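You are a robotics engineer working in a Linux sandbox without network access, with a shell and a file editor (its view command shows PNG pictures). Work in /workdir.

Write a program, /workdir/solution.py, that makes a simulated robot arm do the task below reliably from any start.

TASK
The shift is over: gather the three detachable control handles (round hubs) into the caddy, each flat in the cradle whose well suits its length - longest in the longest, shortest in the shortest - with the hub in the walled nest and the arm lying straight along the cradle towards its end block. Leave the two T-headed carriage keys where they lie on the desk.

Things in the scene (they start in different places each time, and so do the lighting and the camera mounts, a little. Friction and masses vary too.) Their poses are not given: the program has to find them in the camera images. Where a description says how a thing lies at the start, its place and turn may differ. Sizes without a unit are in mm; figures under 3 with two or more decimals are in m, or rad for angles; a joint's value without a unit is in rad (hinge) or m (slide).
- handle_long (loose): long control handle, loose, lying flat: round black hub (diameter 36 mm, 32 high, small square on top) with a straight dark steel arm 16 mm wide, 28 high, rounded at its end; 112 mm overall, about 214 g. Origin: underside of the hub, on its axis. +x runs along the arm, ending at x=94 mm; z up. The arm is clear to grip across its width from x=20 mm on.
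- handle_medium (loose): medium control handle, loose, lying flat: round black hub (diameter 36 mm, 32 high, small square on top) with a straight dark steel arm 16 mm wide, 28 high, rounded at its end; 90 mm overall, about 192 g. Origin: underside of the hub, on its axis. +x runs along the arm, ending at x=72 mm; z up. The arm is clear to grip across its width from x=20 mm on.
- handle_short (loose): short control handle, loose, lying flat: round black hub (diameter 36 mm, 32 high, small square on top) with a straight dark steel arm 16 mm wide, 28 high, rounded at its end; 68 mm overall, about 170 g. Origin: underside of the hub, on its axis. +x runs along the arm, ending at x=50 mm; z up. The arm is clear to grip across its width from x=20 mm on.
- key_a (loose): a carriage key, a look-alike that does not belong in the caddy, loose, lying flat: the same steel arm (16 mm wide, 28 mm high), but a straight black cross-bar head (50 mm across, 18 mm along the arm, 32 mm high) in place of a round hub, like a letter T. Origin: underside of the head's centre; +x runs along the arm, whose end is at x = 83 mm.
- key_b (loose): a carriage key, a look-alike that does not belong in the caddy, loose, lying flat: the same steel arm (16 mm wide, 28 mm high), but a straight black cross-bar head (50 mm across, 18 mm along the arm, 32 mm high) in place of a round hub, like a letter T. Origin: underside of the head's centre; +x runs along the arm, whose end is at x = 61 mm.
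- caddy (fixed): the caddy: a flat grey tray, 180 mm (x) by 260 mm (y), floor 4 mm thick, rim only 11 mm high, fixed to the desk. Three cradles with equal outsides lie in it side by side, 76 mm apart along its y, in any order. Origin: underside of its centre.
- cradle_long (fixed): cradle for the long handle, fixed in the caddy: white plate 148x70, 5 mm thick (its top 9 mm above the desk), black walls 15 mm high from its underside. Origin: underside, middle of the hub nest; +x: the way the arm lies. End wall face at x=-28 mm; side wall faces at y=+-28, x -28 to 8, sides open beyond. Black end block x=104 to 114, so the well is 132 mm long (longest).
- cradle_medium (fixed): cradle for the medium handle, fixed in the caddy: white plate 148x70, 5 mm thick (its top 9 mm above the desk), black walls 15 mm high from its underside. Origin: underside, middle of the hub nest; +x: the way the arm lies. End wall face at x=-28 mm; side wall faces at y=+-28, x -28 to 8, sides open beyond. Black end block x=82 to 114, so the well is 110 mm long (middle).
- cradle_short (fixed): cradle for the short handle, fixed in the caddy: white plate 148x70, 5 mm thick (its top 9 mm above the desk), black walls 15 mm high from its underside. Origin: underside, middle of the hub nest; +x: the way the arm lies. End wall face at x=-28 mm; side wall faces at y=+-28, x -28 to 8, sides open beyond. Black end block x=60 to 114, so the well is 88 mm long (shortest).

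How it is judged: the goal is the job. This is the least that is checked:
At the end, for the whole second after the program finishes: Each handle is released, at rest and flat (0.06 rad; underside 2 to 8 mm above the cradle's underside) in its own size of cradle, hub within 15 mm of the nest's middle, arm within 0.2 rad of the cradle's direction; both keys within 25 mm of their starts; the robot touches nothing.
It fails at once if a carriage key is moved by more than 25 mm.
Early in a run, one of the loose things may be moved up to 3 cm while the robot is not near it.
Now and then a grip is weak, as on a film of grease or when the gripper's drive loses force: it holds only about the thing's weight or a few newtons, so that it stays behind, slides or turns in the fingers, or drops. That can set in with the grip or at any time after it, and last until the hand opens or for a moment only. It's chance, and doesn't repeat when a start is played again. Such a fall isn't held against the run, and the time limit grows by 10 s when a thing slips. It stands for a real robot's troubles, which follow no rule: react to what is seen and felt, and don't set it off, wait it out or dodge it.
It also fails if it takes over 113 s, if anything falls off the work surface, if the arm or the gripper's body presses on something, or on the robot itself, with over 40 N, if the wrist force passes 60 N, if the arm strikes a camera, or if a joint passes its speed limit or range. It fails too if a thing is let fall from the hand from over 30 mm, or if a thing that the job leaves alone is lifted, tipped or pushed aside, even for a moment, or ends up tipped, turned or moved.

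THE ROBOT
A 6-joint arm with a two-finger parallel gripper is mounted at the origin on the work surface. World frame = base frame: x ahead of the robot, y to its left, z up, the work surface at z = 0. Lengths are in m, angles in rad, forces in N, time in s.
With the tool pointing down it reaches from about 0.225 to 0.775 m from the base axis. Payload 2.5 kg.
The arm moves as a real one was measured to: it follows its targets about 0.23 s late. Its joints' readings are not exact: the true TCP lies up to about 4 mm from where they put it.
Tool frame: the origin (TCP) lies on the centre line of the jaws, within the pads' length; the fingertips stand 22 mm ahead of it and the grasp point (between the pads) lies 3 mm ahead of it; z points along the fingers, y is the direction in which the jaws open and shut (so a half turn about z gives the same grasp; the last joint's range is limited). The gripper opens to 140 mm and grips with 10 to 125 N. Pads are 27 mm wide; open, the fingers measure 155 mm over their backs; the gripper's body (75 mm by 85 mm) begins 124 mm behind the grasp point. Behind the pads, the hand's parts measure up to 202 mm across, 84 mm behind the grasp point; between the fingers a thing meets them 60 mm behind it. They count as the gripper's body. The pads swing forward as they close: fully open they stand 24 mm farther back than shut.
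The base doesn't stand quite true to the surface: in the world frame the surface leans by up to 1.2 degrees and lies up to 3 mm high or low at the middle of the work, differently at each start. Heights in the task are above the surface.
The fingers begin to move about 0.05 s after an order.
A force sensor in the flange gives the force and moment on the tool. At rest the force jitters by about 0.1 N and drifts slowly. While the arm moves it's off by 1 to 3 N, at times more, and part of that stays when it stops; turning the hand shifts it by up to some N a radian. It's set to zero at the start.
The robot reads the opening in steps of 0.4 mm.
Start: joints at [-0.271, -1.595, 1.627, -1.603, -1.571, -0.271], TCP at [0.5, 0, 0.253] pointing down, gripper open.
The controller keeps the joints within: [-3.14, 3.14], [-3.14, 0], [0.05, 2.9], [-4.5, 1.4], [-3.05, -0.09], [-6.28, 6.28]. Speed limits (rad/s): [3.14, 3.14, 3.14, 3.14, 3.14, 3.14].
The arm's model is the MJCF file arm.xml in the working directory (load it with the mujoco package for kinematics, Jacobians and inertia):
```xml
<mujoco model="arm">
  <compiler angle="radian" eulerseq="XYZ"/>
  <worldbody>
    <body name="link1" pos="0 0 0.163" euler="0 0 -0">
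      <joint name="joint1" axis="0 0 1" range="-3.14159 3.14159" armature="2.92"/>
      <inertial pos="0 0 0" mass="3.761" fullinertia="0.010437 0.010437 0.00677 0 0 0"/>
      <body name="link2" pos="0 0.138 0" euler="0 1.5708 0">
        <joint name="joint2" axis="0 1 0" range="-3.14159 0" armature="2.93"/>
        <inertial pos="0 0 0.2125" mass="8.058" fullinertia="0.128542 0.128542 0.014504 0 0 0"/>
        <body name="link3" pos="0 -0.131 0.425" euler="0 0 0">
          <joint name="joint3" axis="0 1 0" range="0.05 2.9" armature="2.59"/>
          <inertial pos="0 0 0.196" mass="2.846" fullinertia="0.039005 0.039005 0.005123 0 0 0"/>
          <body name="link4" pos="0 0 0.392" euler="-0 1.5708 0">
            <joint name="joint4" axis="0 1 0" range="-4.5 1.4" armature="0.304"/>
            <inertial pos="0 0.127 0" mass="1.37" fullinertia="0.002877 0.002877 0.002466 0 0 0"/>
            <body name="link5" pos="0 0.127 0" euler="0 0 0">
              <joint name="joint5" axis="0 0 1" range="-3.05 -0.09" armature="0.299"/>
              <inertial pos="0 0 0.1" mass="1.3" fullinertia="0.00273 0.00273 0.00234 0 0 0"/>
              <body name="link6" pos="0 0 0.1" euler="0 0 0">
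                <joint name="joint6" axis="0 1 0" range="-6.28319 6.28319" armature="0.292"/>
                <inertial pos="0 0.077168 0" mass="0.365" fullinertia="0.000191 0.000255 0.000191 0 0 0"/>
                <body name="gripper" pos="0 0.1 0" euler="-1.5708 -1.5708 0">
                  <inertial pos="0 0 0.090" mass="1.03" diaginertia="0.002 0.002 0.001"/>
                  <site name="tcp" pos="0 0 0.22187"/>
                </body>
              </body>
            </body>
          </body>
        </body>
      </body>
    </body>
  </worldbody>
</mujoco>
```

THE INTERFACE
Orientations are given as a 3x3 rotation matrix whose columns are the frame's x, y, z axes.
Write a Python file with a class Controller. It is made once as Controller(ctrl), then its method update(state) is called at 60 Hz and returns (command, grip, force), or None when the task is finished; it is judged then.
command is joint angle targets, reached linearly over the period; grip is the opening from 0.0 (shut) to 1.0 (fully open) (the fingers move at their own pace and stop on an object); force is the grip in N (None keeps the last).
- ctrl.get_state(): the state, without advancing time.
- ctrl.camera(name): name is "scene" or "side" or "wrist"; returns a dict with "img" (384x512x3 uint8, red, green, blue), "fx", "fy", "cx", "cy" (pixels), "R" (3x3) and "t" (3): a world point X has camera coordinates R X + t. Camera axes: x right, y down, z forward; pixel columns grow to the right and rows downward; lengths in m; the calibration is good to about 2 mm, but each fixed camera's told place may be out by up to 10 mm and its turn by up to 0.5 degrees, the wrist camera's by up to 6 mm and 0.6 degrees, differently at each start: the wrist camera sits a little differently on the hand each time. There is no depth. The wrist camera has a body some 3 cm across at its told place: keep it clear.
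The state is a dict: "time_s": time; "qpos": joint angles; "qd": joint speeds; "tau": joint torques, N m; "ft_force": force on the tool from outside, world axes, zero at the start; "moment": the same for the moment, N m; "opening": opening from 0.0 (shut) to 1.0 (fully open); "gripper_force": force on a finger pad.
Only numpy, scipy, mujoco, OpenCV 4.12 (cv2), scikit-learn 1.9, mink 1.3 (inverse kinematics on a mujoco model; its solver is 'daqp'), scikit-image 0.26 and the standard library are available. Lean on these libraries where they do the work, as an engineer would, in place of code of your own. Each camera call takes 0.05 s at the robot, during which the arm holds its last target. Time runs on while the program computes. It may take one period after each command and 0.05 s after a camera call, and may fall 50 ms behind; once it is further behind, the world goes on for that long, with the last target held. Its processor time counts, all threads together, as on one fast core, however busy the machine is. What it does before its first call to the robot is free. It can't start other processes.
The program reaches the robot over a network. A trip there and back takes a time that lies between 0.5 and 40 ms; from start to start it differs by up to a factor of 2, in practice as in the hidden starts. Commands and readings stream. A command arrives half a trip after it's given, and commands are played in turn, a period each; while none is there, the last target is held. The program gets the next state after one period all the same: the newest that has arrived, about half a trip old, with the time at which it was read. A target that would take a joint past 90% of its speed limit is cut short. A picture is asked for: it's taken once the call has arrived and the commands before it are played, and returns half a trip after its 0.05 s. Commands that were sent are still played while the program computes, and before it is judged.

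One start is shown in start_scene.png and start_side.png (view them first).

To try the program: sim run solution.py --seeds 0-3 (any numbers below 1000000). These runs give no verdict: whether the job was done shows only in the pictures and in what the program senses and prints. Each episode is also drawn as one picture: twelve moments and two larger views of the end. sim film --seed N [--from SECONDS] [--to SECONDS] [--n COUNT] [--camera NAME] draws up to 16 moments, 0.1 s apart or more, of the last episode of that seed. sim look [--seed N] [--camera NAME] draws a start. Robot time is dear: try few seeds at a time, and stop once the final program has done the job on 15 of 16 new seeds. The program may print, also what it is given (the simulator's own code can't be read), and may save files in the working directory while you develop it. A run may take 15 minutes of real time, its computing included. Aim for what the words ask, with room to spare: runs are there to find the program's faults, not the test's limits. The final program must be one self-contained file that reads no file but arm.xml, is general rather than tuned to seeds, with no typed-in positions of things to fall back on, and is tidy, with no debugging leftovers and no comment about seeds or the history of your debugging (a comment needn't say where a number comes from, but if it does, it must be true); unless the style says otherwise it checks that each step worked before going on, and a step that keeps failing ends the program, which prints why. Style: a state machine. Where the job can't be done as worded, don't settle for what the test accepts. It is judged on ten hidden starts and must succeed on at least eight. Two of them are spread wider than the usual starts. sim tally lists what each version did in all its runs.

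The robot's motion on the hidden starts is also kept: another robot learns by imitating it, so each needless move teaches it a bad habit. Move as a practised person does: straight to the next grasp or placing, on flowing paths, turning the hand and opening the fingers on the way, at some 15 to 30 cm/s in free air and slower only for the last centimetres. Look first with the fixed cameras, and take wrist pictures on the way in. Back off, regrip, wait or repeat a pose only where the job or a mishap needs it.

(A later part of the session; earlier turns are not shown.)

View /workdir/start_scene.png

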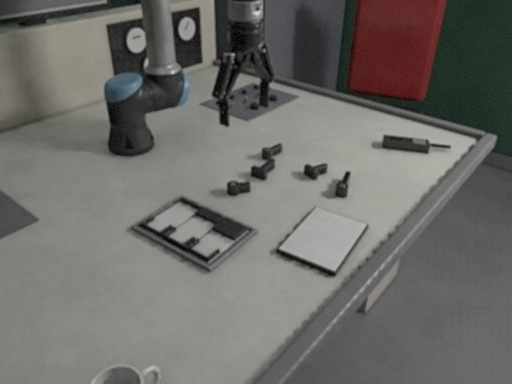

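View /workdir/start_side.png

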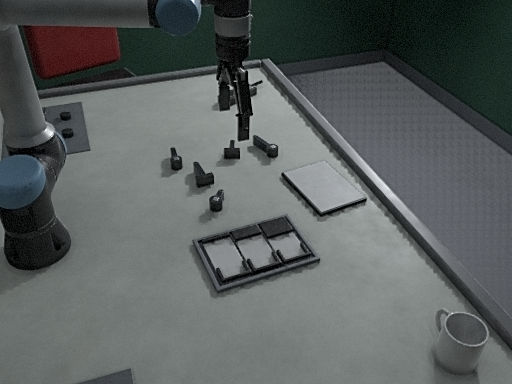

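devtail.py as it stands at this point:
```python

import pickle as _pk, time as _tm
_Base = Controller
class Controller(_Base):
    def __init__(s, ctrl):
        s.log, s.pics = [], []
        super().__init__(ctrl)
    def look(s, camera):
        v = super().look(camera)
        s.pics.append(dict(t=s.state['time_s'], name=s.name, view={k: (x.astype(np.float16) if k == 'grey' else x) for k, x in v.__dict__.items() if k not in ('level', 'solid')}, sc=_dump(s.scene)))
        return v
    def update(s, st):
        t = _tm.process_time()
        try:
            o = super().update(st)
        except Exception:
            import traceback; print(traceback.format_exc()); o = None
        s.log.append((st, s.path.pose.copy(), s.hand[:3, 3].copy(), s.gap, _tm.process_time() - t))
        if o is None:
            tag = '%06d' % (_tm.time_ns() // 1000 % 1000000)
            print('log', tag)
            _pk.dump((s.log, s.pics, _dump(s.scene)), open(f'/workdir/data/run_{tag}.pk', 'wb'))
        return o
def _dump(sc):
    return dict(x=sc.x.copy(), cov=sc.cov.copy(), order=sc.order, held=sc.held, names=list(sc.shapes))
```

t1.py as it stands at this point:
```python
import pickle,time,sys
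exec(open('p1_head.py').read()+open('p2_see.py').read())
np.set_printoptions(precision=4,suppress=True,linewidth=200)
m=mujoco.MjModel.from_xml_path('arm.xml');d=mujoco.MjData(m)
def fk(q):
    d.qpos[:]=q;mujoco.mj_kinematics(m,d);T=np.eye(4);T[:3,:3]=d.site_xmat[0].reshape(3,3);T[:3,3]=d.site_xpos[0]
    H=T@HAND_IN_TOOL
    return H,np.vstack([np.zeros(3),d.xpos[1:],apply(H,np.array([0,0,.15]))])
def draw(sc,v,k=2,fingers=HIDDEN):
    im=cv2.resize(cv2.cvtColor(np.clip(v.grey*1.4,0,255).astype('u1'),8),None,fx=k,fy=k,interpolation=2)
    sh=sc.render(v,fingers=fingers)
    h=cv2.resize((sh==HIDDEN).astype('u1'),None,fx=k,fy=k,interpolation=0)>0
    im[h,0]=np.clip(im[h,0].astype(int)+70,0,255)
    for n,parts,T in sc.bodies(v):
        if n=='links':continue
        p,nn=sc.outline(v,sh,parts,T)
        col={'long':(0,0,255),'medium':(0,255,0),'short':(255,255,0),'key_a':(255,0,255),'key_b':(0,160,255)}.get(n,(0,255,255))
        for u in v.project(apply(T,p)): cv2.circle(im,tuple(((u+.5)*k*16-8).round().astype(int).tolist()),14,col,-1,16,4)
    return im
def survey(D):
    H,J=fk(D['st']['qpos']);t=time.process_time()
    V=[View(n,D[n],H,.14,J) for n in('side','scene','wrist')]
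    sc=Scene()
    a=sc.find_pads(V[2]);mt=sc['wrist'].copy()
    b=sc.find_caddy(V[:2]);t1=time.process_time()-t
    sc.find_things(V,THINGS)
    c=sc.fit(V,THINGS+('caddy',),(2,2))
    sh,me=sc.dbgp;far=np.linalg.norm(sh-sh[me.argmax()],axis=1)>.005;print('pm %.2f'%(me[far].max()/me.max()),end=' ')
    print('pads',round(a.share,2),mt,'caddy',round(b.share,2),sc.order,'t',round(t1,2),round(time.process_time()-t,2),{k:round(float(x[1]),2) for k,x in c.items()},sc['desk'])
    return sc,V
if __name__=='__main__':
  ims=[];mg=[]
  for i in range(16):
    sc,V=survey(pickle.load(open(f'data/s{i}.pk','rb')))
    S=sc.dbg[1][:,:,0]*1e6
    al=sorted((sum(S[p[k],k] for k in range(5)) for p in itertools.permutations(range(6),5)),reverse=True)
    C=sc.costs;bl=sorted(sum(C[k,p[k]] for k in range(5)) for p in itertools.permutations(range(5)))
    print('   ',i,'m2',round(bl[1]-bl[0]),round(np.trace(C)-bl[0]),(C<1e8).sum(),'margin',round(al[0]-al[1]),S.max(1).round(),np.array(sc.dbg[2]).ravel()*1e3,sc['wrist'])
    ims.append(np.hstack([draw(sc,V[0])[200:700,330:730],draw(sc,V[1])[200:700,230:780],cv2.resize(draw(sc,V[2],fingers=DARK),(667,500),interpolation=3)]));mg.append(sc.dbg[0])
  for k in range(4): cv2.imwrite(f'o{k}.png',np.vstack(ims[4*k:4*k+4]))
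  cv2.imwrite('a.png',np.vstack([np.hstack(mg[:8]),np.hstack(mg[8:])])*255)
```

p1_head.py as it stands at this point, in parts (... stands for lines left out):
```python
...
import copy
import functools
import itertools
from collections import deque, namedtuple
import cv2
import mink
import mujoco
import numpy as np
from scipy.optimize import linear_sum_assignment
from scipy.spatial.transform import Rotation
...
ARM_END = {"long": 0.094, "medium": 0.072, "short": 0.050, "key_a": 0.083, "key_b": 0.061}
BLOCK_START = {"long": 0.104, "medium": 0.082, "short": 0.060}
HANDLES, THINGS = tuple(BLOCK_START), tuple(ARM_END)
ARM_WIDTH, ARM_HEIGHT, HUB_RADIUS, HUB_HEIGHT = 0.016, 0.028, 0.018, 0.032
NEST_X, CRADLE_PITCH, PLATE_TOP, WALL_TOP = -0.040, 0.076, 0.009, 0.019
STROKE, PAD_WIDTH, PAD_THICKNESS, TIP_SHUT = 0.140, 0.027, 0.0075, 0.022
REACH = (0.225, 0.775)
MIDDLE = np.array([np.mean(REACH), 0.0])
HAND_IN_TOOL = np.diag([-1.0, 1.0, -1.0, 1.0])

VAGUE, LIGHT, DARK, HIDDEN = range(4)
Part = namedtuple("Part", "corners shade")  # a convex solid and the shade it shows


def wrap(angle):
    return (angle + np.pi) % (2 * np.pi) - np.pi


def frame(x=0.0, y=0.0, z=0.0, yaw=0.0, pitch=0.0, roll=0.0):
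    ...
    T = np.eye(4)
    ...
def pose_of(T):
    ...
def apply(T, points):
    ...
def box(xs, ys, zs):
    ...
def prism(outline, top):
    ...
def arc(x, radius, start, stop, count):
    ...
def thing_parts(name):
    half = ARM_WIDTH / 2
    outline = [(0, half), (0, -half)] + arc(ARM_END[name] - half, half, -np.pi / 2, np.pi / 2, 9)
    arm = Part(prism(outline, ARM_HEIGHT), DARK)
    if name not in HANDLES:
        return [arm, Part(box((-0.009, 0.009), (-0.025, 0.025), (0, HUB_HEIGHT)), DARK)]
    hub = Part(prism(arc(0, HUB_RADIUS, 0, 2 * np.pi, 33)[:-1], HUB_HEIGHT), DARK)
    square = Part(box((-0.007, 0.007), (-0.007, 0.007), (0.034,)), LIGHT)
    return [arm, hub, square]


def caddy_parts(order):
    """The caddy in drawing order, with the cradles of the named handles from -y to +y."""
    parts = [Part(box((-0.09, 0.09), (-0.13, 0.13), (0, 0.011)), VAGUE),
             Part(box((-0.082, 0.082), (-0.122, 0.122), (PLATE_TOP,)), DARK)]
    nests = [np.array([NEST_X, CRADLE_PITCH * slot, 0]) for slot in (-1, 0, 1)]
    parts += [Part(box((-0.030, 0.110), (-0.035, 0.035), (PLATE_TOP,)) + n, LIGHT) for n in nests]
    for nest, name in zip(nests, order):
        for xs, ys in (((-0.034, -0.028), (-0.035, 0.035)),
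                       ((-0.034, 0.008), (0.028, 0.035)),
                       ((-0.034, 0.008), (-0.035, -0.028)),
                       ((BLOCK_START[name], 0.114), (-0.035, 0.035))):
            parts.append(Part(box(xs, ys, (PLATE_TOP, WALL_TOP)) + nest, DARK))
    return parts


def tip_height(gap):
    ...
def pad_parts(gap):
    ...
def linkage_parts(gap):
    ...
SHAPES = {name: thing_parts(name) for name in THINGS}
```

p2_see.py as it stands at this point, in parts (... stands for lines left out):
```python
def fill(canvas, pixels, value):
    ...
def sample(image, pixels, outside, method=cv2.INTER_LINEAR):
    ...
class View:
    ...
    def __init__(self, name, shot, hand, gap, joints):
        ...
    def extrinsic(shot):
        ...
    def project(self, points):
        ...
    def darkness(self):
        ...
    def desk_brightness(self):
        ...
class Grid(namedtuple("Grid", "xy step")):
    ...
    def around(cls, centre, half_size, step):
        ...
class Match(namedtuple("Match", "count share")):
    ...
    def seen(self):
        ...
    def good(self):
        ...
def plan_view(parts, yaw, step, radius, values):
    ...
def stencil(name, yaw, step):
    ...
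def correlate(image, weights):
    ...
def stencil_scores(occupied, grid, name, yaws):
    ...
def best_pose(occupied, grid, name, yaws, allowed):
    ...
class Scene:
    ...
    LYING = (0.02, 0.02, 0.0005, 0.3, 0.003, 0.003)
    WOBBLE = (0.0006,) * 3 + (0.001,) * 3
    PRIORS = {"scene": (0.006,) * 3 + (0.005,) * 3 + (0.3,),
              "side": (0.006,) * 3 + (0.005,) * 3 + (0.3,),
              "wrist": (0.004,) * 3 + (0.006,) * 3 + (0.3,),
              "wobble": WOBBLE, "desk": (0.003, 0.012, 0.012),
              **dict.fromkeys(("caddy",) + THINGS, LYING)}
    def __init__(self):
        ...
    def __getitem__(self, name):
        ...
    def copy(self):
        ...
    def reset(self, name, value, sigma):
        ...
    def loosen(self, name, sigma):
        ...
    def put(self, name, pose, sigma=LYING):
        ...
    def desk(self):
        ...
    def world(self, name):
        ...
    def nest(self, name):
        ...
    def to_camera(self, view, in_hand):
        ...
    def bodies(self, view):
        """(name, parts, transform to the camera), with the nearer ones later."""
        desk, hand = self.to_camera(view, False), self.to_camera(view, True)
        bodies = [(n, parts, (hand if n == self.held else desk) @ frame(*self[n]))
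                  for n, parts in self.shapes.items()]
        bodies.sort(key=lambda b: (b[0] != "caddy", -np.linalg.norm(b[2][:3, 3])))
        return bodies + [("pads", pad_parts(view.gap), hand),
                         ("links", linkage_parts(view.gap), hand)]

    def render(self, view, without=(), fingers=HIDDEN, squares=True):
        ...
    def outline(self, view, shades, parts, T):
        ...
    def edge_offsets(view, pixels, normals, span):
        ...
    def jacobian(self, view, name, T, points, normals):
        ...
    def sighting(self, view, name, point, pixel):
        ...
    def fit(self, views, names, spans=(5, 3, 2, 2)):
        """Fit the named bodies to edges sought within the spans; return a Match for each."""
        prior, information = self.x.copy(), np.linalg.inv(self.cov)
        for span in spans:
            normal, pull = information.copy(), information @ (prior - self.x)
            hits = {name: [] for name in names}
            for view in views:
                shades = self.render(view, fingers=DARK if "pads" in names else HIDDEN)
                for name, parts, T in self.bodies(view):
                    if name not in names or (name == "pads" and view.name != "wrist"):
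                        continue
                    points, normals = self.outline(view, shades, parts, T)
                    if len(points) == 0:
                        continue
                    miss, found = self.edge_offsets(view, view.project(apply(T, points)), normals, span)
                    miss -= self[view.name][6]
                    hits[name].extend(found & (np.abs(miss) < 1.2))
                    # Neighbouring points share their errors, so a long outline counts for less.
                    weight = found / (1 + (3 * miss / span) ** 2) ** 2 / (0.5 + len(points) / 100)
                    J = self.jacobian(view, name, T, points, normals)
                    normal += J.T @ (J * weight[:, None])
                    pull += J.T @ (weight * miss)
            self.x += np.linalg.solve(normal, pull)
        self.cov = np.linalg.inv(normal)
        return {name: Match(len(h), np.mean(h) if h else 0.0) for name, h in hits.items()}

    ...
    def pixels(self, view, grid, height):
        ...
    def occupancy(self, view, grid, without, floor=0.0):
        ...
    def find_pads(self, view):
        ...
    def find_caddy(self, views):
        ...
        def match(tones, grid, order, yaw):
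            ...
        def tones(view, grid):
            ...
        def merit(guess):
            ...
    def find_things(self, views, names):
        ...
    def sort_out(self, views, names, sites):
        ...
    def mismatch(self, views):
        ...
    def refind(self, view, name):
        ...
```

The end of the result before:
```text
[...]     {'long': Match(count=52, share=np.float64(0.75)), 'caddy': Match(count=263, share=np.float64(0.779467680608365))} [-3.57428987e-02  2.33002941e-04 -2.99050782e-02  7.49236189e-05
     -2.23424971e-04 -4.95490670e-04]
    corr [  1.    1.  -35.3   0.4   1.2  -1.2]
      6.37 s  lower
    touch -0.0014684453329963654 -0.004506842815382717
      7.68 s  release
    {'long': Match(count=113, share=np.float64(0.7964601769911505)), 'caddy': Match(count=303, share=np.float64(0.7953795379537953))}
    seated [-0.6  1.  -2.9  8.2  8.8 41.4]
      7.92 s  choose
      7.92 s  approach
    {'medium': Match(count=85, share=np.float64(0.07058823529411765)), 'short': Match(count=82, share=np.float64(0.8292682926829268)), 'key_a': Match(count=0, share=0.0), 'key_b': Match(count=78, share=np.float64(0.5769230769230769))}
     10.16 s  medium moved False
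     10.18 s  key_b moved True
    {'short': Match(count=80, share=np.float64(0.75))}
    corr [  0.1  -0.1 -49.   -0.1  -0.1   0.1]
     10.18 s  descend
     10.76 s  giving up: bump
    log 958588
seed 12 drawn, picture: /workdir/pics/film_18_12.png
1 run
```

```bash
cd /workdir; cat > v.py <<'E'
from t1 import *
def load(tag): return pickle.load(open(f'data/run_{tag}.pk','rb'))
def mkview(p):
    v=View.__new__(View);v.__dict__.update(p['view']);v.grey=v.grey.astype(np.float32);v.level=v.desk_brightness();v.solid=v.darkness();return v
def mksc(d):
    s=Scene();s.x=d['x'].copy();s.cov=d['cov'].copy();s.order=d['order'];s.held=d['held']
    for n in d['names']: s.shapes[n]=caddy_parts(s.order) if n=='caddy' else SHAPES[n]
    return s
def sheet(ims,n=3,f='a.png'):
    ims=ims+[ims[0]*0]*(-len(ims)%n);cv2.imwrite(f,np.vstack([np.hstack(ims[i:i+n]) for i in range(0,len(ims),n)]))
def trace(L,a,b,k=1):
    for st,p,h,g,c in L[::k]:
        if a<=st['time_s']<=b: print('%.3f'%st['time_s'],(p[:3]*1e3).round(1),(h*1e3).round(1),'gap %.1f %.1f'%(g*1e3,st['opening']*140),'gf %.1f'%st['gripper_force'],st['ft_force'].round(1),st['moment'].round(2),'cpu %.0f'%(c*1e3))
if __name__=='__main__':
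    L,P,S=load(sys.argv[1]);a=int(sys.argv[2]) if len(sys.argv)>2 else 3;b=int(sys.argv[3]) if len(sys.argv)>3 else 99
    ims=[]
    for i,p in list(enumerate(P))[a:b]:
        im=draw(mksc(p['sc']),mkview(p))
        im=im[60:660,200:900].copy() if p['view']['name']=='wrist' else im[100:700,200:900].copy()
        cv2.putText(im,'%d %.2f %s'%(i,p['t'],p['name']),(5,20),0,.7,(0,0,255),2);ims.append(im)
    sheet(ims)
E
python v.py 958588; python -c "
from v import *
L,P,S=load('958588');trace(L,4.1,4.7);trace(L,7.3,8.0);trace(L,10.5,11)"
```

View /workdir/a.png

View /workdir/pics/film_18_12.png

```text
4.108 [459.1 210.   25.7] [459.1 210.   31.3] gap 48.0 48.0 gf 0.0 [0.3 1.9 0. ] [-0.04  0.04  0.05] cpu 0
4.125 [459.1 210.   25.7] [459.1 210.   30.6] gap 48.0 48.0 gf 0.0 [ 0.2  1.7 -0.3] [-0.04  0.01  0.04] cpu 1
4.142 [459.1 210.   25.7] [459.2 210.   30. ] gap 48.0 48.0 gf 0.0 [ 0.1  1.8 -0.3] [-0.05  0.01  0.05] cpu 0
4.158 [459.1 210.   25.7] [459.1 210.   29.4] gap 48.0 48.0 gf 0.0 [ 0.   1.4 -0.1] [-0.04  0.03  0.05] cpu 0
4.175 [459.1 210.   25.7] [459.1 210.   29. ] gap 48.0 48.0 gf 0.0 [-0.2  1.4  0.1] [-0.04  0.03  0.05] cpu 0
4.192 [459.1 210.   25.7] [459.1 210.   28.5] gap 48.0 48.0 gf 0.0 [ 0.1  1.5 -0. ] [-0.03  0.04  0.05] cpu 0
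4.208 [459.1 210.   25.7] [459.1 210.   28.2] gap 48.0 48.0 gf 0.0 [ 0.2  1.7 -0. ] [-0.04  0.03  0.05] cpu 0
4.225 [459.1 210.   25.7] [459.1 210.   27.9] gap 48.0 48.0 gf 0.0 [ 0.1  1.4 -0.1] [-0.05  0.03  0.05] cpu 0
4.242 [459.1 210.   25.7] [459.1 210.   27.6] gap 0.0 48.0 gf 0.0 [0.2 1.9 0. ] [-0.05  0.04  0.06] cpu 0
4.258 [459.1 210.   25.7] [459.1 210.   27.3] gap 0.0 48.0 gf 0.0 [ 0.2  1.9 -0.1] [-0.04  0.04  0.06] cpu 0
4.275 [459.1 210.   25.7] [459.1 210.   27.1] gap 0.0 48.0 gf 0.0 [ 0.4  1.5 -0. ] [-0.05  0.04  0.05] cpu 0
4.292 [459.1 210.   25.7] [459.1 210.   26.9] gap 0.0 48.0 gf 0.0 [ 0.3  1.6 -0. ] [-0.05  0.04  0.05] cpu 0
4.308 [459.1 210.   25.7] [459.1 210.   26.8] gap 0.0 48.0 gf 0.0 [ 0.2  1.7 -0. ] [-0.05  0.04  0.06] cpu 1
4.325 [459.1 210.   25.7] [459.1 210.   26.6] gap 0.0 48.0 gf 0.0 [ 0.4  1.8 -0.1] [-0.03  0.04  0.06] cpu 0
4.342 [459.1 210.   25.7] [459.1 210.   26.5] gap 0.0 47.2 gf 0.0 [ 0.6  1.9 -0.2] [-0.05  0.04  0.06] cpu 0
4.358 [459.1 210.   25.7] [459.1 210.   26.4] gap 0.0 43.8 gf 0.0 [ 0.6  1.5 -0. ] [-0.05  0.03  0.05] cpu 0
4.375 [459.1 210.   25.7] [459.1 210.   26.3] gap 0.0 40.1 gf 0.0 [ 0.6  1.5 -0.1] [-0.04  0.05  0.06] cpu 0
4.392 [459.1 210.   25.7] [459.1 210.   26.3] gap 0.0 35.9 gf 0.0 [0.6 1.6 0. ] [-0.05  0.04  0.06] cpu 0
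4.408 [459.1 210.   25.7] [459.1 210.   26.2] gap 0.0 31.8 gf 0.0 [0.5 1.6 0. ] [-0.04  0.04  0.05] cpu 0
4.425 [459.1 210.   25.7] [459.1 210.   26.1] gap 0.0 27.6 gf 0.0 [ 0.5  1.6 -0. ] [-0.05  0.02  0.05] cpu 0
4.442 [459.1 210.   25.7] [459.1 210.   26.1] gap 0.0 23.4 gf 0.0 [0.3 1.6 0. ] [-0.04  0.03  0.06] cpu 0
4.458 [459.1 210.   25.7] [459.1 210.   26. ] gap 0.0 19.3 gf 0.0 [0.1 1.8 0.1] [-0.04  0.04  0.06] cpu 0
4.475 [459.1 210.   25.7] [459.2 210.1  26. ] gap 0.0 15.5 gf 9.8 [-1.4  1.6 14.5] [-0.38  1.74  0.15] cpu 0
4.492 [459.1 210.   25.8] [459.4 210.1  26.2] gap 0.0 14.0 gf 45.2 [3.4 2.4 3.1] [ 0.13 -0.77  0.08] cpu 1
4.508 [459.1 210.   25.8] [459.5 210.1  26.3] gap 0.0 14.0 gf 46.3 [-0.5  1.9  6.7] [-0.02  0.35  0.05] cpu 0
4.525 [459.1 210.   25.9] [459.4 210.1  26.2] gap 0.0 14.0 gf 46.1 [-0.   1.7  6. ] [-0.1   0.07  0.05] cpu 0
4.542 [459.1 210.   26.2] [459.5 210.1  26.2] gap 0.0 14.0 gf 46.1 [-0.7  1.7  6. ] [-0.07  0.31  0.06] cpu 0
4.558 [459.1 210.   26.5] [459.5 210.1  26.2] gap 0.0 14.0 gf 46.1 [-0.8  1.6  6.8] [-0.08  0.36  0.05] cpu 0
4.575 [459.1 210.   27.1] [459.5 210.1  26.2] gap 0.0 14.0 gf 46.1 [-0.7  1.6  6.8] [-0.11  0.4   0.05] cpu 0
4.592 [459.1 210.   27.8] [459.5 210.1  26.2] gap 0.0 14.0 gf 46.1 [-1.3  1.5  6.9] [-0.12  0.43  0.06] cpu 0
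4.608 [459.1 210.   28.7] [459.5 210.1  26.2] gap 0.0 14.0 gf 46.1 [-1.   1.7  7. ] [-0.12  0.45  0.06] cpu 0
4.625 [459.1 210.   29.9] [459.5 210.1  26.2] gap 0.0 14.0 gf 46.1 [-1.2  1.8  7. ] [-0.12  0.45  0.05] cpu 0
4.642 [459.1 210.   31.3] [459.5 210.1  26.2] gap 0.0 14.0 gf 46.1 [-0.9  1.9  6.7] [-0.11  0.41  0.04] cpu 0
4.658 [459.1 210.   32.9] [459.5 210.1  26.3] gap 0.0 14.0 gf 46.0 [-0.7  1.7  5.9] [-0.09  0.28  0.05] cpu 0
4.675 [459.1 210.   34.8] [459.5 210.1  26.3] gap 0.0 14.0 gf 45.8 [-0.1  2.1  3.8] [-0.02  0.05  0.07] cpu 0
4.692 [459.1 210.   36.9] [459.4 210.1  26.3] gap 0.0 14.0 gf 45.6 [1.2 2.2 1.5] [ 0.03 -0.27  0.07] cpu 1
7.300 [455.  -62.9  38.9] [454.9 -62.8  44.7] gap 0.0 14.0 gf 45.2 [ 0.3  1.2 -1.7] [-0.05  0.02  0.05] cpu 0
7.317 [455.  -62.9  38.7] [454.9 -62.9  44.1] gap 0.0 14.0 gf 45.2 [ 0.2  1.4 -1.6] [-0.05  0.01  0.05] cpu 0
7.333 [455.  -62.9  38.5] [454.9 -62.9  43.6] gap 0.0 14.0 gf 45.2 [ 0.3  1.1 -1.9] [-0.03  0.04  0.05] cpu 0
7.350 [455.  -62.9  38.3] [454.8 -62.8  43.1] gap 0.0 14.0 gf 45.2 [ 0.7  1.4 -1.5] [-0.03  0.04  0.05] cpu 0
7.367 [455.  -62.9  38.1] [454.8 -62.8  42.7] gap 0.0 14.0 gf 45.2 [ 0.4  1.2 -1.8] [-0.03  0.05  0.05] cpu 0
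7.383 [455.  -62.9  37.9] [454.8 -62.8  42.3] gap 0.0 14.0 gf 45.2 [ 0.7  1.4 -1.2] [-0.04  0.04  0.06] cpu 0
7.400 [455.  -62.9  37.7] [454.8 -62.8  41.9] gap 0.0 14.0 gf 45.2 [ 0.7  1.4 -1.3] [-0.03  0.05  0.06] cpu 0
7.417 [455.  -62.9  37.5] [454.8 -62.8  41.6] gap 0.0 14.0 gf 45.2 [ 1.   1.  -1.5] [-0.02  0.04  0.05] cpu 0
7.433 [455.  -62.9  37.3] [454.8 -62.8  41.3] gap 0.0 14.0 gf 45.2 [ 0.9  0.9 -1.6] [-0.02  0.05  0.05] cpu 1
7.450 [455.  -62.9  37.1] [454.8 -62.8  41. ] gap 0.0 14.0 gf 45.2 [ 0.8  1.  -1.3] [-0.02  0.05  0.05] cpu 0
7.467 [455.  -62.9  36.9] [454.8 -62.8  40.7] gap 0.0 14.0 gf 45.2 [ 0.8  1.  -1.5] [-0.02  0.04  0.05] cpu 0
7.483 [455.  -62.9  36.7] [454.8 -62.8  40.4] gap 0.0 14.0 gf 45.2 [ 0.7  1.1 -1.5] [-0.02  0.04  0.05] cpu 0
7.500 [455.  -62.9  36.5] [454.8 -62.8  40.2] gap 0.0 14.0 gf 45.2 [ 0.6  1.3 -1.5] [-0.03  0.03  0.06] cpu 0
7.517 [455.  -62.9  36.3] [454.8 -62.8  39.9] gap 0.0 14.0 gf 45.2 [ 0.8  1.2 -1.3] [-0.03  0.04  0.06] cpu 0
7.533 [455.  -62.9  36.1] [454.8 -62.8  39.7] gap 0.0 14.0 gf 45.2 [ 0.8  1.3 -1.6] [-0.03  0.04  0.05] cpu 0
7.550 [455.  -62.9  35.9] [454.8 -62.8  39.4] gap 0.0 14.0 gf 45.2 [ 1.2  1.2 -1.7] [-0.02  0.04  0.04] cpu 1
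7.567 [455.  -62.9  35.7] [454.8 -62.8  39.2] gap 0.0 14.0 gf 45.2 [ 1.   1.1 -1.5] [-0.02  0.04  0.04] cpu 0
7.583 [455.  -62.9  35.5] [454.8 -62.8  39. ] gap 0.0 14.0 gf 45.2 [ 0.7  1.3 -1.3] [-0.02  0.05  0.06] cpu 1
7.600 [455.  -62.9  35.3] [454.8 -62.8  38.7] gap 0.0 14.0 gf 45.2 [ 0.8  1.2 -1.2] [-0.04  0.05  0.06] cpu 1
7.617 [455.  -62.9  35.1] [454.8 -62.8  38.5] gap 0.0 14.0 gf 45.2 [ 0.6  1.5 -1.2] [-0.02  0.04  0.05] cpu 0
7.633 [455.  -62.9  34.9] [454.8 -62.8  38.3] gap 0.0 14.0 gf 45.2 [ 0.7  1.1 -1.2] [-0.02  0.04  0.05] cpu 0
7.650 [455.  -62.9  34.8] [454.8 -62.8  38.1] gap 0.0 14.0 gf 45.2 [ 0.6  1.3 -1.5] [-0.03  0.04  0.05] cpu 0
7.667 [455.  -62.9  34.6] [454.8 -62.8  37.9] gap 0.0 14.0 gf 45.2 [ 0.5  1.1 -1.6] [-0.03  0.06  0.05] cpu 0
7.683 [455.  -62.9  37.7] [454.9 -62.8  37.7] gap 48.0 14.0 gf 46.8 [-1.8  2.8 12.3] [0.51 1.1  0.04] cpu 0
7.700 [455.  -62.9  37.7] [455.  -62.9  37.6] gap 48.0 14.0 gf 47.0 [-4.1  3.7 16.1] [0.66 1.76 0.02] cpu 0
7.717 [455.  -62.9  37.7] [455.1 -62.9  37.6] gap 48.0 14.0 gf 47.2 [-4.5  4.  18.3] [0.74 1.78 0.01] cpu 0
7.733 [455.  -62.9  37.7] [455.2 -63.   37.5] gap 48.0 14.0 gf 47.7 [-5.8  4.2 22.5] [ 0.92  2.2  -0.  ] cpu 0
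7.750 [455.  -62.9  37.7] [455.3 -63.   37.5] gap 48.0 14.0 gf 48.1 [-6.9  4.9 26.2] [ 1.07  2.54 -0.  ] cpu 0
7.767 [455.  -62.9  37.7] [455.4 -63.1  37.5] gap 48.0 14.0 gf 48.4 [-7.3  5.2 29.6] [ 1.19  2.82 -0.  ] cpu 0
7.783 [455.  -62.9  37.7] [455.5 -63.1  37.5] gap 48.0 15.1 gf 28.1 [-0.1  2.  12.4] [0.2  0.53 0.03] cpu 0
7.800 [455.  -62.9  37.7] [455.5 -63.1  37.3] gap 48.0 18.1 gf 0.0 [ 0.4  1.6 -0. ] [-0.05  0.07  0.06] cpu 0
7.817 [455.  -62.9  37.7] [455.3 -63.   37. ] gap 48.0 21.9 gf 0.0 [ 0.7  1.9 -0.1] [-0.04  0.05  0.05] cpu 0
7.833 [455.  -62.9  37.7] [455.2 -63.   36.8] gap 48.0 26.1 gf 0.0 [ 0.3  1.1 -0.1] [-0.03  0.08  0.05] cpu 0
7.850 [455.  -62.9  37.7] [455.  -62.9  36.7] gap 48.0 30.2 gf 0.0 [ 0.5  1.4 -0.1] [-0.03  0.08  0.06] cpu 1
7.867 [455.  -62.9  37.7] [455.  -62.9  36.7] gap 48.0 34.4 gf 0.0 [0.8 1.5 0.1] [-0.03  0.07  0.05] cpu 1
7.883 [455.  -62.9  37.7] [454.9 -62.9  36.7] gap 48.0 38.6 gf 0.0 [0.9 1.3 0.2] [-0.04  0.07  0.06] cpu 1
7.900 [455.  -62.9  37.7] [454.9 -62.9  36.8] gap 48.0 42.7 gf 0.0 [0.7 1.1 0.2] [-0.04  0.05  0.05] cpu 0
7.917 [455.  -62.9  37.7] [454.9 -62.9  36.8] gap 48.0 46.1 gf 0.0 [0.5 1.2 0.5] [-0.04  0.06  0.06] cpu 28
10.508 [594.  210.9  48.8] [594.  210.9  78.5] gap 48.0 48.0 gf 0.0 [0.4 1.3 0.7] [-0.04  0.05  0.06] cpu 0
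10.525 [594.  210.9  46.4] [594.  210.9  77.2] gap 48.0 48.0 gf 0.0 [0.3 1.3 1. ] [-0.05  0.05  0.05] cpu 0
10.542 [594.  210.9  44. ] [594.1 210.9  75.9] gap 48.0 48.0 gf 0.0 [0.5 1.5 1. ] [-0.05  0.05  0.06] cpu 0
10.558 [594.  210.9  41.8] [594.1 210.9  74.5] gap 48.0 48.0 gf 0.0 [1.  1.4 1.3] [-0.07  0.05  0.06] cpu 0
10.575 [594.  210.9  39.7] [594.1 210.9  73. ] gap 48.0 48.0 gf 0.0 [1.2 1.7 0.4] [-0.05  0.07  0.06] cpu 1
10.592 [594.  210.9  37.7] [594.1 210.9  71.5] gap 48.0 48.0 gf 0.0 [1.2 1.6 0.5] [-0.05  0.07  0.07] cpu 0
10.608 [594.  210.9  36. ] [594.2 210.9  69.8] gap 48.0 48.0 gf 0.0 [0.4 1.6 0.7] [-0.07  0.06  0.08] cpu 0
10.625 [594.  210.9  34.4] [594.2 210.9  68.1] gap 48.0 48.0 gf 0.0 [0.7 1.5 0.3] [-0.06  0.06  0.06] cpu 0
10.642 [594.  210.9  33. ] [594.2 211.   66.2] gap 48.0 48.0 gf 0.0 [0.7 1.1 0.8] [-0.05  0.07  0.06] cpu 0
10.658 [594.  210.9  31.8] [594.2 211.   64.3] gap 48.0 48.0 gf 0.0 [0.8 1.6 1. ] [-0.05  0.06  0.07] cpu 0
10.675 [594.  210.9  30.8] [594.2 211.   62.3] gap 48.0 48.0 gf 0.0 [0.7 1.4 0.9] [-0.07  0.04  0.07] cpu 0
10.692 [594.  210.9  29.9] [594.2 211.   60.3] gap 48.0 48.0 gf 0.0 [1.  1.3 1. ] [-0.06  0.04  0.06] cpu 0
10.708 [594.  210.9  29.3] [594.2 211.   58.3] gap 48.0 48.0 gf 0.0 [0.1 0.8 0.9] [-0.04  0.05  0.05] cpu 0
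10.725 [594.  210.9  28.8] [594.2 211.   56.2] gap 48.0 48.0 gf 0.0 [0.2 0.5 0.1] [-0.04  0.07  0.06] cpu 0
10.742 [594.  210.9  28.4] [594.2 211.   54.2] gap 48.0 48.0 gf 2.0 [-1.   0.4  2.6] [-0.06  0.05  0.04] cpu 1
10.758 [594.  210.9  28.4] [594.7 210.9  52.6] gap 48.0 48.0 gf 28.7 [-3.5 -2.4 55.2] [-2.44  0.27 -0.16] cpu 0
```

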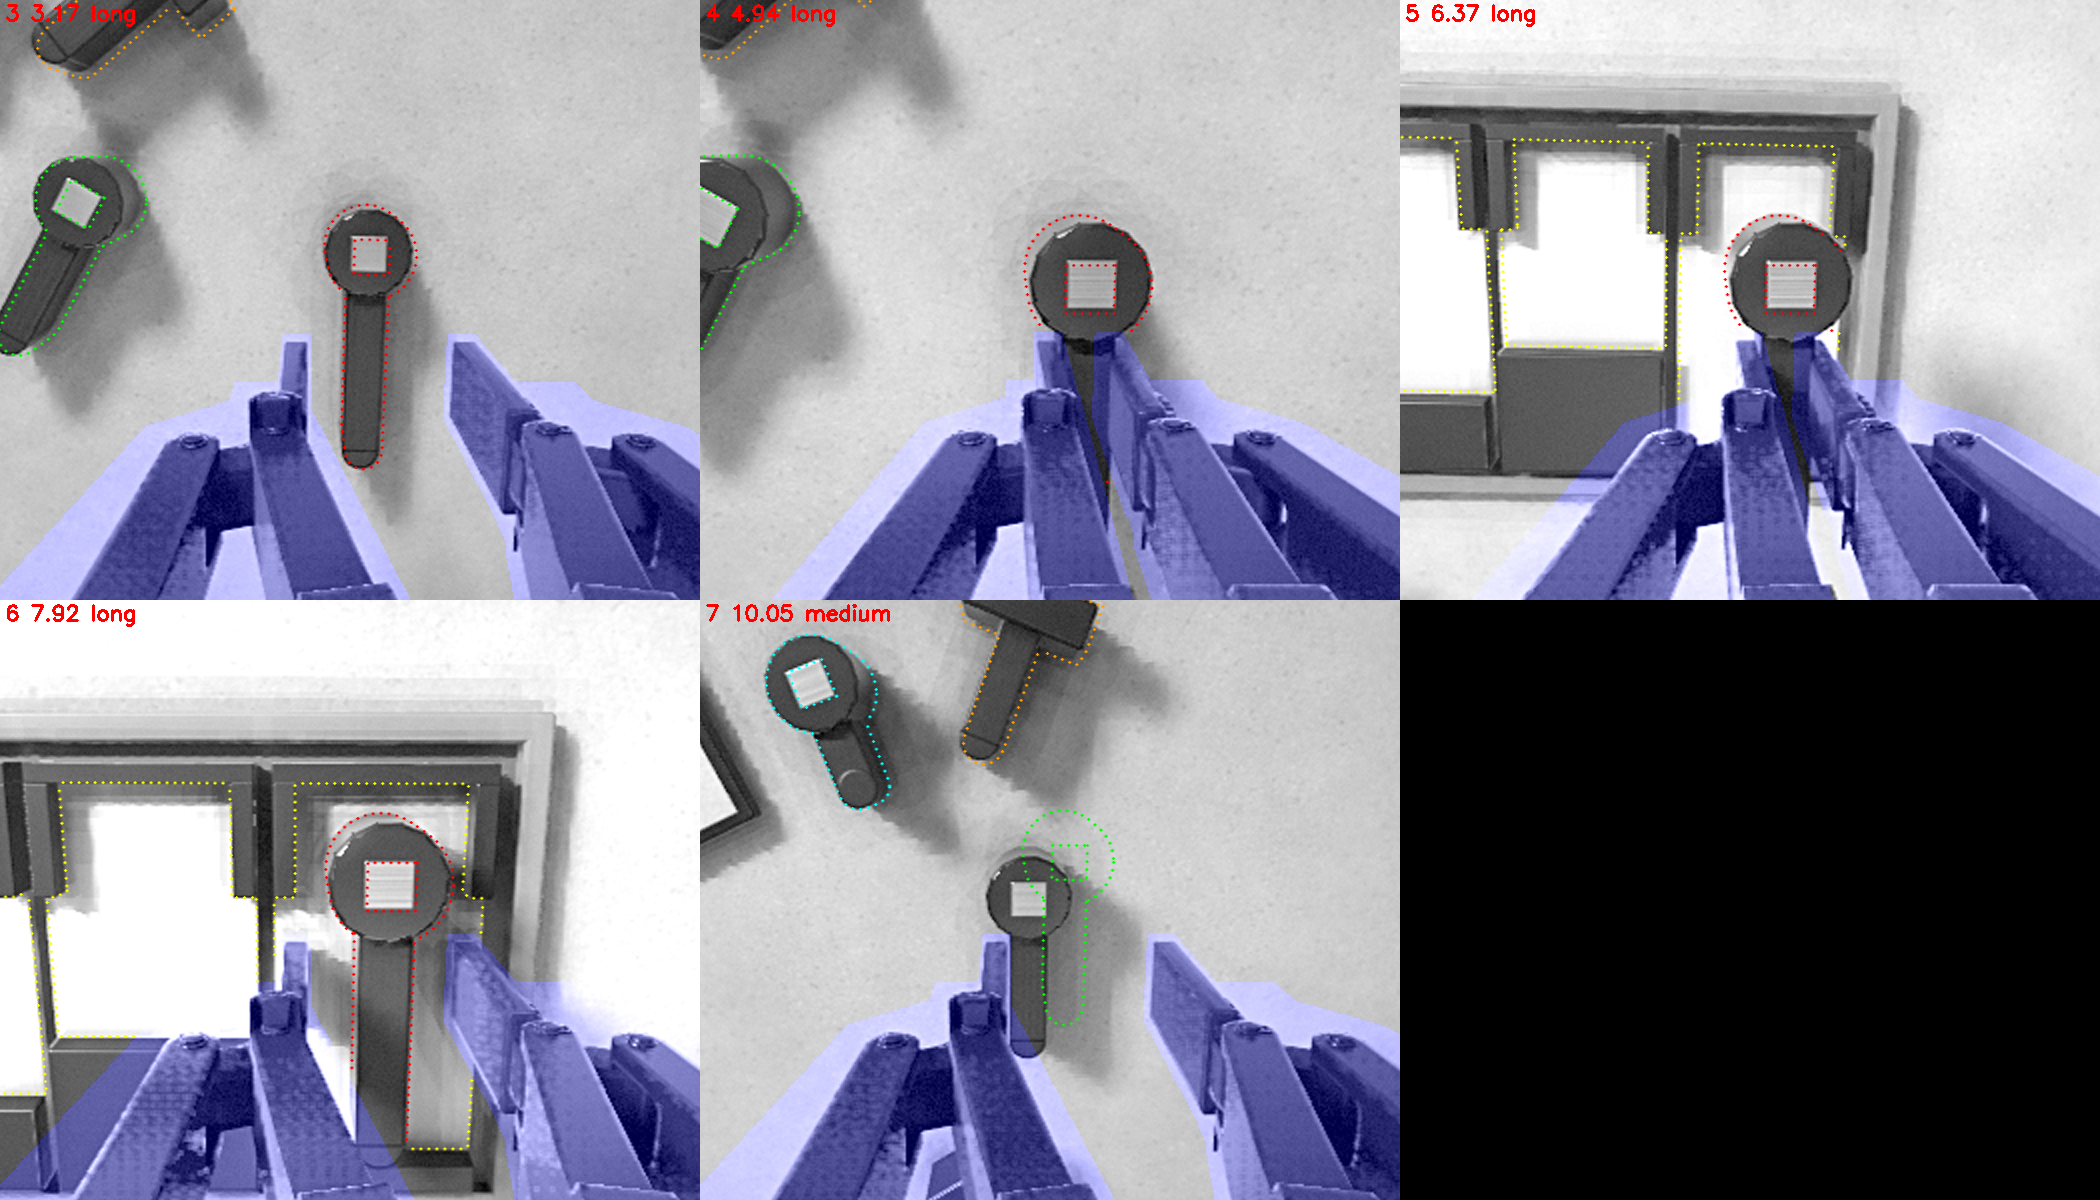

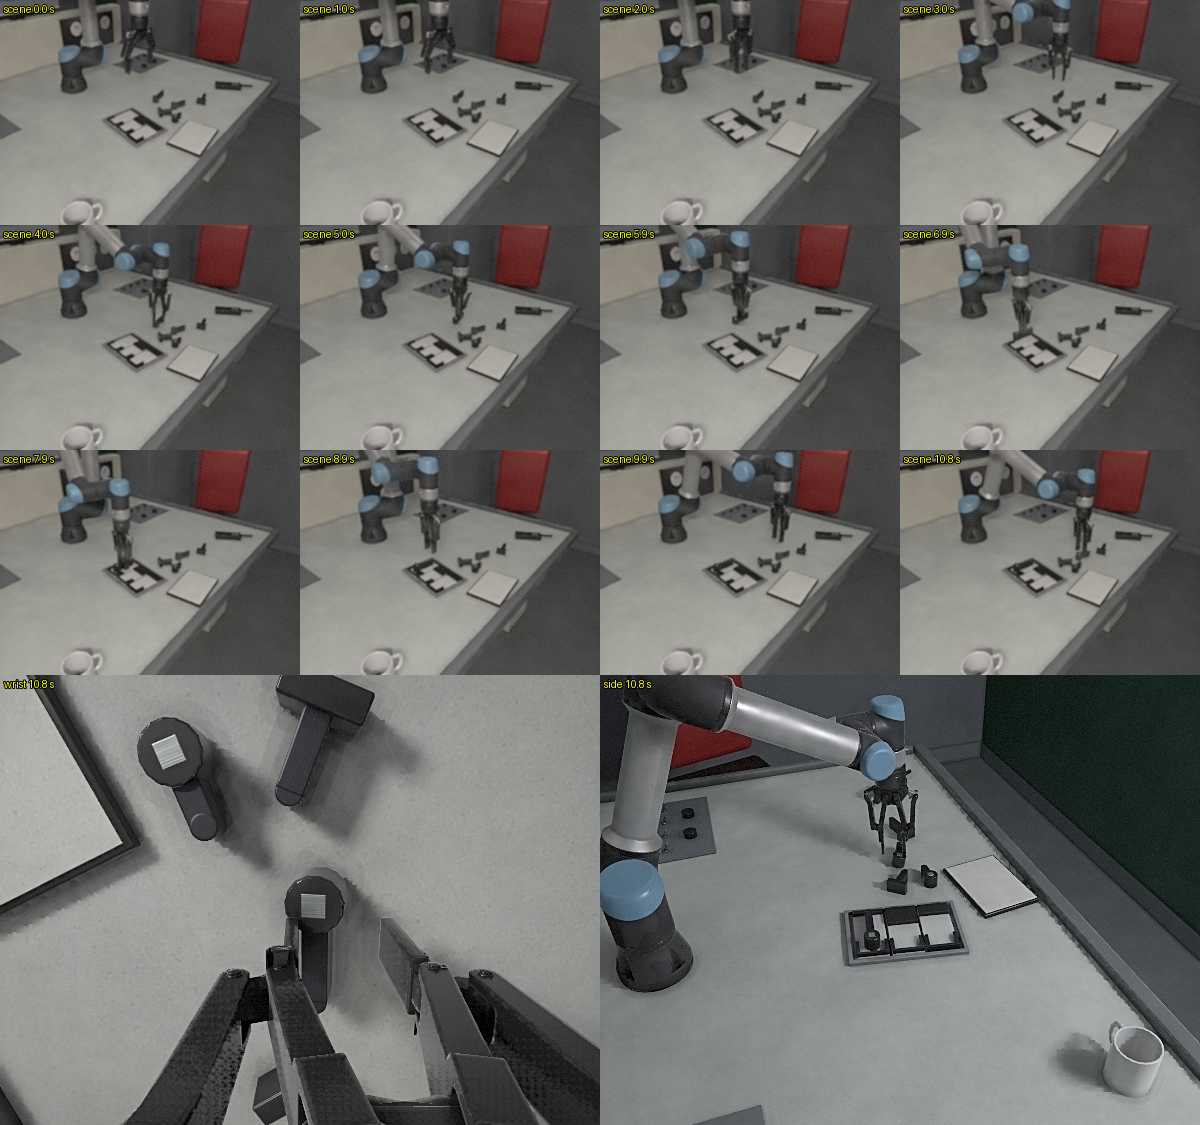

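```bash
cd /workdir; python - <<'E'
s=open('p1_head.py').read()
s=s.replace('''Part = namedtuple("Part", "corners shade")  # a convex solid and the shade it shows''','''# A convex solid and the shade it shows. Glossy ones also give the corners of their top face.
Part = namedtuple("Part", "corners shade top", defaults=[None])''')
s=s.replace('''    if name not in HANDLES:
        return [arm, Part(box((-0.009, 0.009), (-0.025, 0.025), (0, HUB_HEIGHT)), DARK)]
    hub = Part(prism(arc(0, HUB_RADIUS, 0, 2 * np.pi, 33)[:-1], HUB_HEIGHT), DARK)
''','''    if name not in HANDLES:
        head = box((-0.009, 0.009), (-0.025, 0.025), (0, HUB_HEIGHT))
        return [arm, Part(head, DARK, head[1::2])]
    hub = prism(arc(0, HUB_RADIUS, 0, 2 * np.pi, 33)[:-1], HUB_HEIGHT)
''').replace("return [arm, hub, square]","return [arm, Part(hub, DARK, hub[1::2]), square]")
s=s.replace('''def caddy_parts''','''def as_seen(parts, T):
    """Seen from nearly straight above, glossy sides mirror the desk and only the top is dark."""
    from_above = -T[:3, 2] @ T[:3, 3] > np.cos(0.36) * np.linalg.norm(T[:3, 3])
    return [Part(p.top, DARK) if from_above and p.top is not None else p for p in parts]


def caddy_parts''')
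open('p1_head.py','w').write(s)
s=open('p2_see.py').read()
s=s.replace('''        bodies = [(n, parts, (hand if n == self.held else desk) @ frame(*self[n]))
                  for n, parts in self.shapes.items()]
''','''        places = {n: (hand if n == self.held else desk) @ frame(*self[n]) for n in self.shapes}
        bodies = [(n, as_seen(self.shapes[n], T), T) for n, T in places.items()]
''')
s=s.replace("np.mean(h) if h","float(np.mean(h)) if h")
open('p2_see.py','w').write(s)
E
cat > t4.py <<'E'
from v import *
L,P,S=load('958588');ims=[]
for i in (3,4,5,6):
    sc=mksc(P[i]['sc']);v=mkview(P[i])
    names=[n for n in sc.shapes if n!='caddy']
    for n in names: sc.loosen(n,(.002,.002,.002,.02,0,0))
    r=sc.fit([v],names+['caddy'],(6,4,2,2));print({k:(m.count,round(m.share,2)) for k,m in r.items()},sc['long'],sc['wrist'][6])
    sh=sc.render(v)
    for n,parts,T in sc.bodies(v):
        if n in HANDLES:
            for p in parts:
                pt,nn=sc.outline(v,sh,[p],T)
                if len(pt)>5:
                    mi,f=sc.edge_offsets(v,v.project(apply(T,pt)),nn,3)
                    print('  ',n,p.shade,len(p.corners),len(pt),np.linalg.lstsq(np.c_[nn,np.ones(len(nn))][f],mi[f],rcond=.05)[0].round(2),f.mean().round(2))
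    ims.append(draw(sc,v,3)[100:850,300:1200])
sheet(ims,2)
E
python t4.py
```

View /workdir/a.png

```text
{'long': (95, 0.94), 'medium': (85, 0.95), 'short': (36, 0.97), 'key_a': (73, 0.85), 'key_b': (56, 0.8), 'caddy': (0, 0.0)} [ 0.4662  0.1745 -0.0003  1.766  -0.0002  0.0002] -0.38996648643891224
   short 2 22 31 [ 0.03  0.15 -0.47] 1.0
   medium 2 22 37 [-0.55  0.52 -0.11] 1.0
   medium 2 32 29 [ 0.23  0.08 -0.61] 0.93
   medium 1 4 19 [ 0.01 -0.03 -0.2 ] 1.0
   long 2 22 47 [ 0.05  1.75 -0.66] 1.0
   long 2 32 29 [-0.14  0.19 -0.49] 1.0
   long 1 4 18 [-0.21 -0.39  0.07] 1.0
{'long': (64, 0.98), 'medium': (114, 0.89), 'short': (19, 0.95), 'key_a': (41, 0.98), 'key_b': (58, 0.91), 'caddy': (0, 0.0)} [-0.036   0.0006 -0.031   0.0083 -0.0003 -0.0001] -0.3868100277479508
   short 2 22 19 [ 0.21  0.45 -0.78] 1.0
   medium 2 22 46 [-0.83  1.41 -0.13] 1.0
   medium 2 64 44 [ 0.14  0.28 -0.85] 0.91
   medium 1 4 23 [ 0.12 -0.32 -0.24] 1.0
   long 2 32 38 [ 0.13  0.46 -0.49] 1.0
   long 1 4 25 [ 0.21 -0.37  0.07] 1.0
{'long': (49, 0.94), 'medium': (0, 0.0), 'short': (34, 0.82), 'key_a': (0, 0.0), 'key_b': (0, 0.0), 'caddy': (263, 0.79)} [-0.0359  0.0005 -0.0311 -0.0003  0.     -0.0002] -0.36594011116110603
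   short 2 64 23 [-1.18  0.29 -1.3 ] 1.0
   short 1 4 11 [-0.08 -0.4  -0.13] 1.0
   long 2 32 24 [ 0.27 -0.09 -0.46] 1.0
   long 1 4 25 [ 0.1  -0.24  0.22] 0.96
{'long': (110, 0.94), 'medium': (0, 0.0), 'short': (0, 0.0), 'key_a': (0, 0.0), 'key_b': (0, 0.0), 'caddy': (303, 0.8)} [ 0.4473 -0.0986  0.006   1.3861  0.0054  0.0418] -0.36639056840139494
   long 2 22 44 [ 0.09 -0.   -0.47] 1.0
   long 2 32 41 [-0.04 -0.07 -0.52] 0.88
   long 1 4 25 [-0.19 -0.33  0.2 ] 1.0
```

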